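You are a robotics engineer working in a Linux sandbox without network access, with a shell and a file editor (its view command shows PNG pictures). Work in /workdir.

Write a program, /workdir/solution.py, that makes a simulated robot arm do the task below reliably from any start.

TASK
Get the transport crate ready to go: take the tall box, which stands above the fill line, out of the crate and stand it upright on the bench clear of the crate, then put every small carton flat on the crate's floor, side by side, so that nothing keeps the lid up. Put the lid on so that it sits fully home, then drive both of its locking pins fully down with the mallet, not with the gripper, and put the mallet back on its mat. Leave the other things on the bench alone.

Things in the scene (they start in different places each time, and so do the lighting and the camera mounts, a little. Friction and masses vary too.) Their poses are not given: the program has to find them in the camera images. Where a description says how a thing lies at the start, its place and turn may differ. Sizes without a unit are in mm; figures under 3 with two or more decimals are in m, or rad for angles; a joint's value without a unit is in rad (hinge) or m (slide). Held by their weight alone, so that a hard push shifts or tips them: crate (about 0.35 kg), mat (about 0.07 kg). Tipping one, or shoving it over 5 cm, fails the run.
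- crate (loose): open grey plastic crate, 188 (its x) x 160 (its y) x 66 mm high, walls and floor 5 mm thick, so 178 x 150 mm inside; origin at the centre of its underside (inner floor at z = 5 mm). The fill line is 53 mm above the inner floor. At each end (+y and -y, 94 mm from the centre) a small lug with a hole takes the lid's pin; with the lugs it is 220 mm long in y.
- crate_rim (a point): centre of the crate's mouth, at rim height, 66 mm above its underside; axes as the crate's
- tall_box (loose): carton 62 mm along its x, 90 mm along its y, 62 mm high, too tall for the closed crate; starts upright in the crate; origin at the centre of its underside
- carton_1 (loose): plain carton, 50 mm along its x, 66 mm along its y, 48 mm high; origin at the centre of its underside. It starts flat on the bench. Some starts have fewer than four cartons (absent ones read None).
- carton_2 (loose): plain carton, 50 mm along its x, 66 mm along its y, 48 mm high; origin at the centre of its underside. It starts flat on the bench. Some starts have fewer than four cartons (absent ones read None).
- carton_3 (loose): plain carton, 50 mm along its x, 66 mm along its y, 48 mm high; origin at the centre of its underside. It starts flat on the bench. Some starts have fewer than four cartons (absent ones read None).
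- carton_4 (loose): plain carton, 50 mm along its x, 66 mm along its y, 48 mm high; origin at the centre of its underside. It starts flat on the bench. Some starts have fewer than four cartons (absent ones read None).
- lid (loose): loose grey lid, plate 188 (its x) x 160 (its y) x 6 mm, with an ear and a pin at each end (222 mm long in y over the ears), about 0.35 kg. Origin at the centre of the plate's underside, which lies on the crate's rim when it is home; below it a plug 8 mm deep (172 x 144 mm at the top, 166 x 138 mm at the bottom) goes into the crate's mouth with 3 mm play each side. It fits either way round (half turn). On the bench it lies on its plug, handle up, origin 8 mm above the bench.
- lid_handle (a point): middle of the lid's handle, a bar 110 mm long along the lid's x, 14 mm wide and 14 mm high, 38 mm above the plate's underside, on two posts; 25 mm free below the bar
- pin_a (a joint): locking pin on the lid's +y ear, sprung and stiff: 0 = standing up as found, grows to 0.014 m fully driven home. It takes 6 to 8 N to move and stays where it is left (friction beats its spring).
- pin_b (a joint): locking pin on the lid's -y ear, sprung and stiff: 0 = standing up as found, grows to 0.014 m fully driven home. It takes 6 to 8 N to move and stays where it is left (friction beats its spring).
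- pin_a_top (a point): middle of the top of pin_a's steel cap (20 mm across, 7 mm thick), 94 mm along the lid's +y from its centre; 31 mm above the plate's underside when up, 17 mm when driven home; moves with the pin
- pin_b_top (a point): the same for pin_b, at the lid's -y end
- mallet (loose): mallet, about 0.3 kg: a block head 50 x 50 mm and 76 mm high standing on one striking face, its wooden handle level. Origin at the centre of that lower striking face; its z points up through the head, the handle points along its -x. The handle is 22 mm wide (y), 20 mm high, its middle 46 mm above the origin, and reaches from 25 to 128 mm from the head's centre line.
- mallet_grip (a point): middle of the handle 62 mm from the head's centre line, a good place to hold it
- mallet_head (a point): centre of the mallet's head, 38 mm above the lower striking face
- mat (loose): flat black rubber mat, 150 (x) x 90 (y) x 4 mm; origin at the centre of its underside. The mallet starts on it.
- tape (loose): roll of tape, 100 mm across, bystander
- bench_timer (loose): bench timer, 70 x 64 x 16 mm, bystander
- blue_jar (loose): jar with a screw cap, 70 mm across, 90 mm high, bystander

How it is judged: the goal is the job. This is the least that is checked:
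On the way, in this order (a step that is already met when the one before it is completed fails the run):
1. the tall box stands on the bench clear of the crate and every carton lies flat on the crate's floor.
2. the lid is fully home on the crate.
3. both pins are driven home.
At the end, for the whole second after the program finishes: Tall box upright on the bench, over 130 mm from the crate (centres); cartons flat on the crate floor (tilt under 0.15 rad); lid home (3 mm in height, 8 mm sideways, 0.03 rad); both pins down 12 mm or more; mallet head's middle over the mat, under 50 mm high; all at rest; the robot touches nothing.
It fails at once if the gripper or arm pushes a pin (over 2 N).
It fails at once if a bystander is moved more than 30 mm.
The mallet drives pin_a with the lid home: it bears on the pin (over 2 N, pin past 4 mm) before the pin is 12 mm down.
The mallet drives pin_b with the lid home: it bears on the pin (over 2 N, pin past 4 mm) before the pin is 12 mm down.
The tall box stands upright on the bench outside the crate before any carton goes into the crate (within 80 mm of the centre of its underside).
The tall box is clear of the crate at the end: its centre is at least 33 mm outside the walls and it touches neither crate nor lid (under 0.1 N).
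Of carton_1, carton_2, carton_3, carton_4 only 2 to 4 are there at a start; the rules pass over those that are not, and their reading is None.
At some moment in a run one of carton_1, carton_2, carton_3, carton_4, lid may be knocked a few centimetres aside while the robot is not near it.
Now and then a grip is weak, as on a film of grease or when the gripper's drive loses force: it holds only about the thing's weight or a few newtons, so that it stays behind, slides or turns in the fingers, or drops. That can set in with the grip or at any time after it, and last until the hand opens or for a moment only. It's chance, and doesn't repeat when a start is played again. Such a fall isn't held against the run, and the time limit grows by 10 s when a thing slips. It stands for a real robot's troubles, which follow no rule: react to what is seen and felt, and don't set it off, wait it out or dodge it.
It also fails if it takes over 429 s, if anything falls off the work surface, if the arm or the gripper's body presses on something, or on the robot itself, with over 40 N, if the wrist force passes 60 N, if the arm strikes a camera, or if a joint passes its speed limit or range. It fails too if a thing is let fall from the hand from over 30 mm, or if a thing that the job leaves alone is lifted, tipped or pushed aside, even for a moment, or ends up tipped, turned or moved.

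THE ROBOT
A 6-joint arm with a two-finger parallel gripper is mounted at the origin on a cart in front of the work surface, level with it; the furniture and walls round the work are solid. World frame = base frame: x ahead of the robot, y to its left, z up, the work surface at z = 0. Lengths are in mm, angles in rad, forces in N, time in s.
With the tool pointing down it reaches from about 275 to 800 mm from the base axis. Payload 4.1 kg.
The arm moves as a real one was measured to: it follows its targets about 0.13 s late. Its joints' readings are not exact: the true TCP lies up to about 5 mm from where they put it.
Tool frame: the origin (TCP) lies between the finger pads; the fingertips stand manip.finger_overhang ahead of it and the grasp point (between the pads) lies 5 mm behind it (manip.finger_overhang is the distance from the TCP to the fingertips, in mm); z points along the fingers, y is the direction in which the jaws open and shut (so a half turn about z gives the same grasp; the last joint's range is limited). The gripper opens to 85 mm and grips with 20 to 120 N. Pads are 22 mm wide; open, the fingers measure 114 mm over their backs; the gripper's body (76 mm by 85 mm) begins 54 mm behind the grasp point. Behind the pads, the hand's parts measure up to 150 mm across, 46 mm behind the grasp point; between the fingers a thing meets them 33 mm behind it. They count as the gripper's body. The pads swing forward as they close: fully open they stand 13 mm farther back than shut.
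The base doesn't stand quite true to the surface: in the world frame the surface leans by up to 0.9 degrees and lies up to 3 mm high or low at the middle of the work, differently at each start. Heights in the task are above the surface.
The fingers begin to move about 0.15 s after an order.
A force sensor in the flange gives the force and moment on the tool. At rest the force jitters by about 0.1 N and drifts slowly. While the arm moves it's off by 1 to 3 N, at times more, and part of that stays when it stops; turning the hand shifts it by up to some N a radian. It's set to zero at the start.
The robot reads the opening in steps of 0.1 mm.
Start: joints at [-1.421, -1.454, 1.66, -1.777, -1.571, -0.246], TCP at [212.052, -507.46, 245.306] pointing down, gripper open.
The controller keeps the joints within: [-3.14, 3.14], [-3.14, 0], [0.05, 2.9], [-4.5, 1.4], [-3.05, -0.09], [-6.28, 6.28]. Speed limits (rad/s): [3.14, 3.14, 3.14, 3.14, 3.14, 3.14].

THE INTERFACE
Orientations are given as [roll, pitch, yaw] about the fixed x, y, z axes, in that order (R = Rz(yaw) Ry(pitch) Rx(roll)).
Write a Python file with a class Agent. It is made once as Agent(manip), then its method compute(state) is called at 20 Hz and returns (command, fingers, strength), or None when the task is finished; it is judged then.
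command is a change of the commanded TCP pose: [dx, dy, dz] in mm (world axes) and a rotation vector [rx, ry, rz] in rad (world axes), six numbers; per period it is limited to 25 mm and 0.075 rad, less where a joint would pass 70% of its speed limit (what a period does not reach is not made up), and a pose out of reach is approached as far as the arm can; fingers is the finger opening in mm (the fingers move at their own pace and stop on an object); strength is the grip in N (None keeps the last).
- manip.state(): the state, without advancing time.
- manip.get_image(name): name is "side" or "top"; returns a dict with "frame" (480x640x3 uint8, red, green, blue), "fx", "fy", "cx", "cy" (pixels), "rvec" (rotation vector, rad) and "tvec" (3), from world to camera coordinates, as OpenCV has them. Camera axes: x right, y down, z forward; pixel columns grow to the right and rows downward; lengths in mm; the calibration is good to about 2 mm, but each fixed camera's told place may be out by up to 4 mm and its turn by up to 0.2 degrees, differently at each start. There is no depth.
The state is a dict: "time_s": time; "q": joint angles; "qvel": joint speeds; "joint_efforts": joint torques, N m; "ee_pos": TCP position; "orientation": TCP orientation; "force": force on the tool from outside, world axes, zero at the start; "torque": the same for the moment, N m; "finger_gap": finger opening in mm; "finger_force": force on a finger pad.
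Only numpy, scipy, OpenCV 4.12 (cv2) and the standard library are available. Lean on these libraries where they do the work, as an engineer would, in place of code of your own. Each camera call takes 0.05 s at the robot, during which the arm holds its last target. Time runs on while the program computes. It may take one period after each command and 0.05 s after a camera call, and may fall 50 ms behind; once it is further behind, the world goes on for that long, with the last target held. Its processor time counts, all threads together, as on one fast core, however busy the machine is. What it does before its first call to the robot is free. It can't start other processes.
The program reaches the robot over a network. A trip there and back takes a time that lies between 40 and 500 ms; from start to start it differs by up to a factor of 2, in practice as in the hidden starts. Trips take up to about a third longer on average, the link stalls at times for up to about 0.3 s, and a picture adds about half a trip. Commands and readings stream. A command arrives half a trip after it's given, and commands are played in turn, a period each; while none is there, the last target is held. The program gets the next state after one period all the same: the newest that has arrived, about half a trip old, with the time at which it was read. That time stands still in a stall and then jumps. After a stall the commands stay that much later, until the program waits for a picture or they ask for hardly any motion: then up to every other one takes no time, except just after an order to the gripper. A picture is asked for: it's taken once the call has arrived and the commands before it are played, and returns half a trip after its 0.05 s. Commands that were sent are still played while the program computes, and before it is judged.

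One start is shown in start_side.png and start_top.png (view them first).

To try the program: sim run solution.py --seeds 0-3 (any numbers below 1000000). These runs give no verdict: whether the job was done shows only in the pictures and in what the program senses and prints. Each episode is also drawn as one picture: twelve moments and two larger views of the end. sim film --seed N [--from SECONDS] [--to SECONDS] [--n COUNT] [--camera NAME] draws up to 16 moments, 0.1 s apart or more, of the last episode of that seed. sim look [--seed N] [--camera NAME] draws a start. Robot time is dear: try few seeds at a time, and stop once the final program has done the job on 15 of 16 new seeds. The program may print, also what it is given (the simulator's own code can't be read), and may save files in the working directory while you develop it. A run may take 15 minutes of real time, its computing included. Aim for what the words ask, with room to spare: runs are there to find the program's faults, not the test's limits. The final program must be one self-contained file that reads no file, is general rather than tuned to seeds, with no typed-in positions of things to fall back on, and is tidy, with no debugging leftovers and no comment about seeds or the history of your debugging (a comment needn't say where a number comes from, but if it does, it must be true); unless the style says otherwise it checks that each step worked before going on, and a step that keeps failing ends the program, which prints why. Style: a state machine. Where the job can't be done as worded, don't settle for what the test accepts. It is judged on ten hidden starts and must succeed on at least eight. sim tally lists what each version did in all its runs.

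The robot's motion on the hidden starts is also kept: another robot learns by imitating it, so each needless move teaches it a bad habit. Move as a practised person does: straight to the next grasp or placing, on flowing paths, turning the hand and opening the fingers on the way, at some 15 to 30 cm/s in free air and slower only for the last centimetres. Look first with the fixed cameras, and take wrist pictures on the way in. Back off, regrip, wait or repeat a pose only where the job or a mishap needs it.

View /workdir/start_side.png

View /workdir/start_top.png

```bash
cd /workdir; ls -la; sim --help; sim run --help; sim film --help; sim look --help; nproc; python3 -V; python3 -c "import numpy,scipy,cv2;print(numpy.__version__,scipy.__version__,cv2.__version__)"
```

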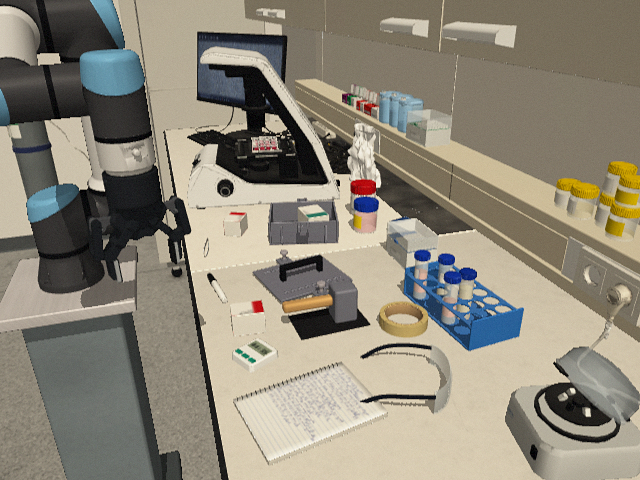

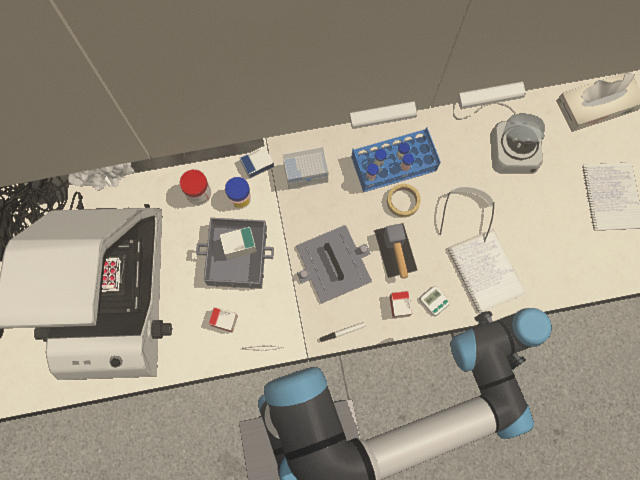

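```text
total 1024
drwxr-xr-x  3 agent agent   4096 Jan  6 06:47 .
drwxr-xr-x 23 root  root    4096 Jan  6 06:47 ..
drwxr-xr-x  2 agent agent   4096 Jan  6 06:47 pics
-rw-r--r--  1 agent agent 552034 Jan  1  1970 start_side.png
-rw-r--r--  1 agent agent 482379 Jan  1  1970 start_top.png
usage: sim [-h] {run,look,film,tally} ...

positional arguments:
  {run,look,film,tally}

options:
  -h, --help            show this help message and exit
usage: sim run [-h] [--seeds SEEDS] [--film] program

positional arguments:
  program

options:
  -h, --help     show this help message and exit
  --seeds SEEDS
  --film
usage: sim film [-h] [--seed SEED] [--from START] [--to STOP] [--n N]
                [--camera CAMERA]

options:
  -h, --help       show this help message and exit
  --seed SEED
  --from START
  --to STOP
  --n N
  --camera CAMERA
usage: sim look [-h] [--seed SEED] [--camera CAMERA]

options:
  -h, --help       show this help message and exit
  --seed SEED
  --camera CAMERA
4
Python 3.13.15
2.3.5 1.16.1 4.12.0
```

```bash
cd /workdir; ls pics; for s in 0 1 2 3; do sim look --seed $s; done; sim look --seed 0 --camera top; sim look --seed 0 --camera wrist; ls -la pics; sim tally
```

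```text
picture: /workdir/pics/look_1.png
picture: /workdir/pics/look_2.png
picture: /workdir/pics/look_3.png
picture: /workdir/pics/look_4.png
picture: /workdir/pics/look_5.png
total 2644
drwxr-xr-x 2 agent agent   4096 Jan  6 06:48 .
drwxr-xr-x 3 agent agent   4096 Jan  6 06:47 ..
-rw-r--r-- 1 agent agent 547289 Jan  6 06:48 look_1.png
-rw-r--r-- 1 agent agent 553811 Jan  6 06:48 look_2.png
-rw-r--r-- 1 agent agent 547868 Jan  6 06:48 look_3.png
-rw-r--r-- 1 agent agent 550483 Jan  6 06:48 look_4.png
-rw-r--r-- 1 agent agent 489519 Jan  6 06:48 look_5.png
no runs yet
refused: cameras: side, top
```

View /workdir/pics/look_1.png

View /workdir/pics/look_5.png

View /workdir/pics/look_2.png

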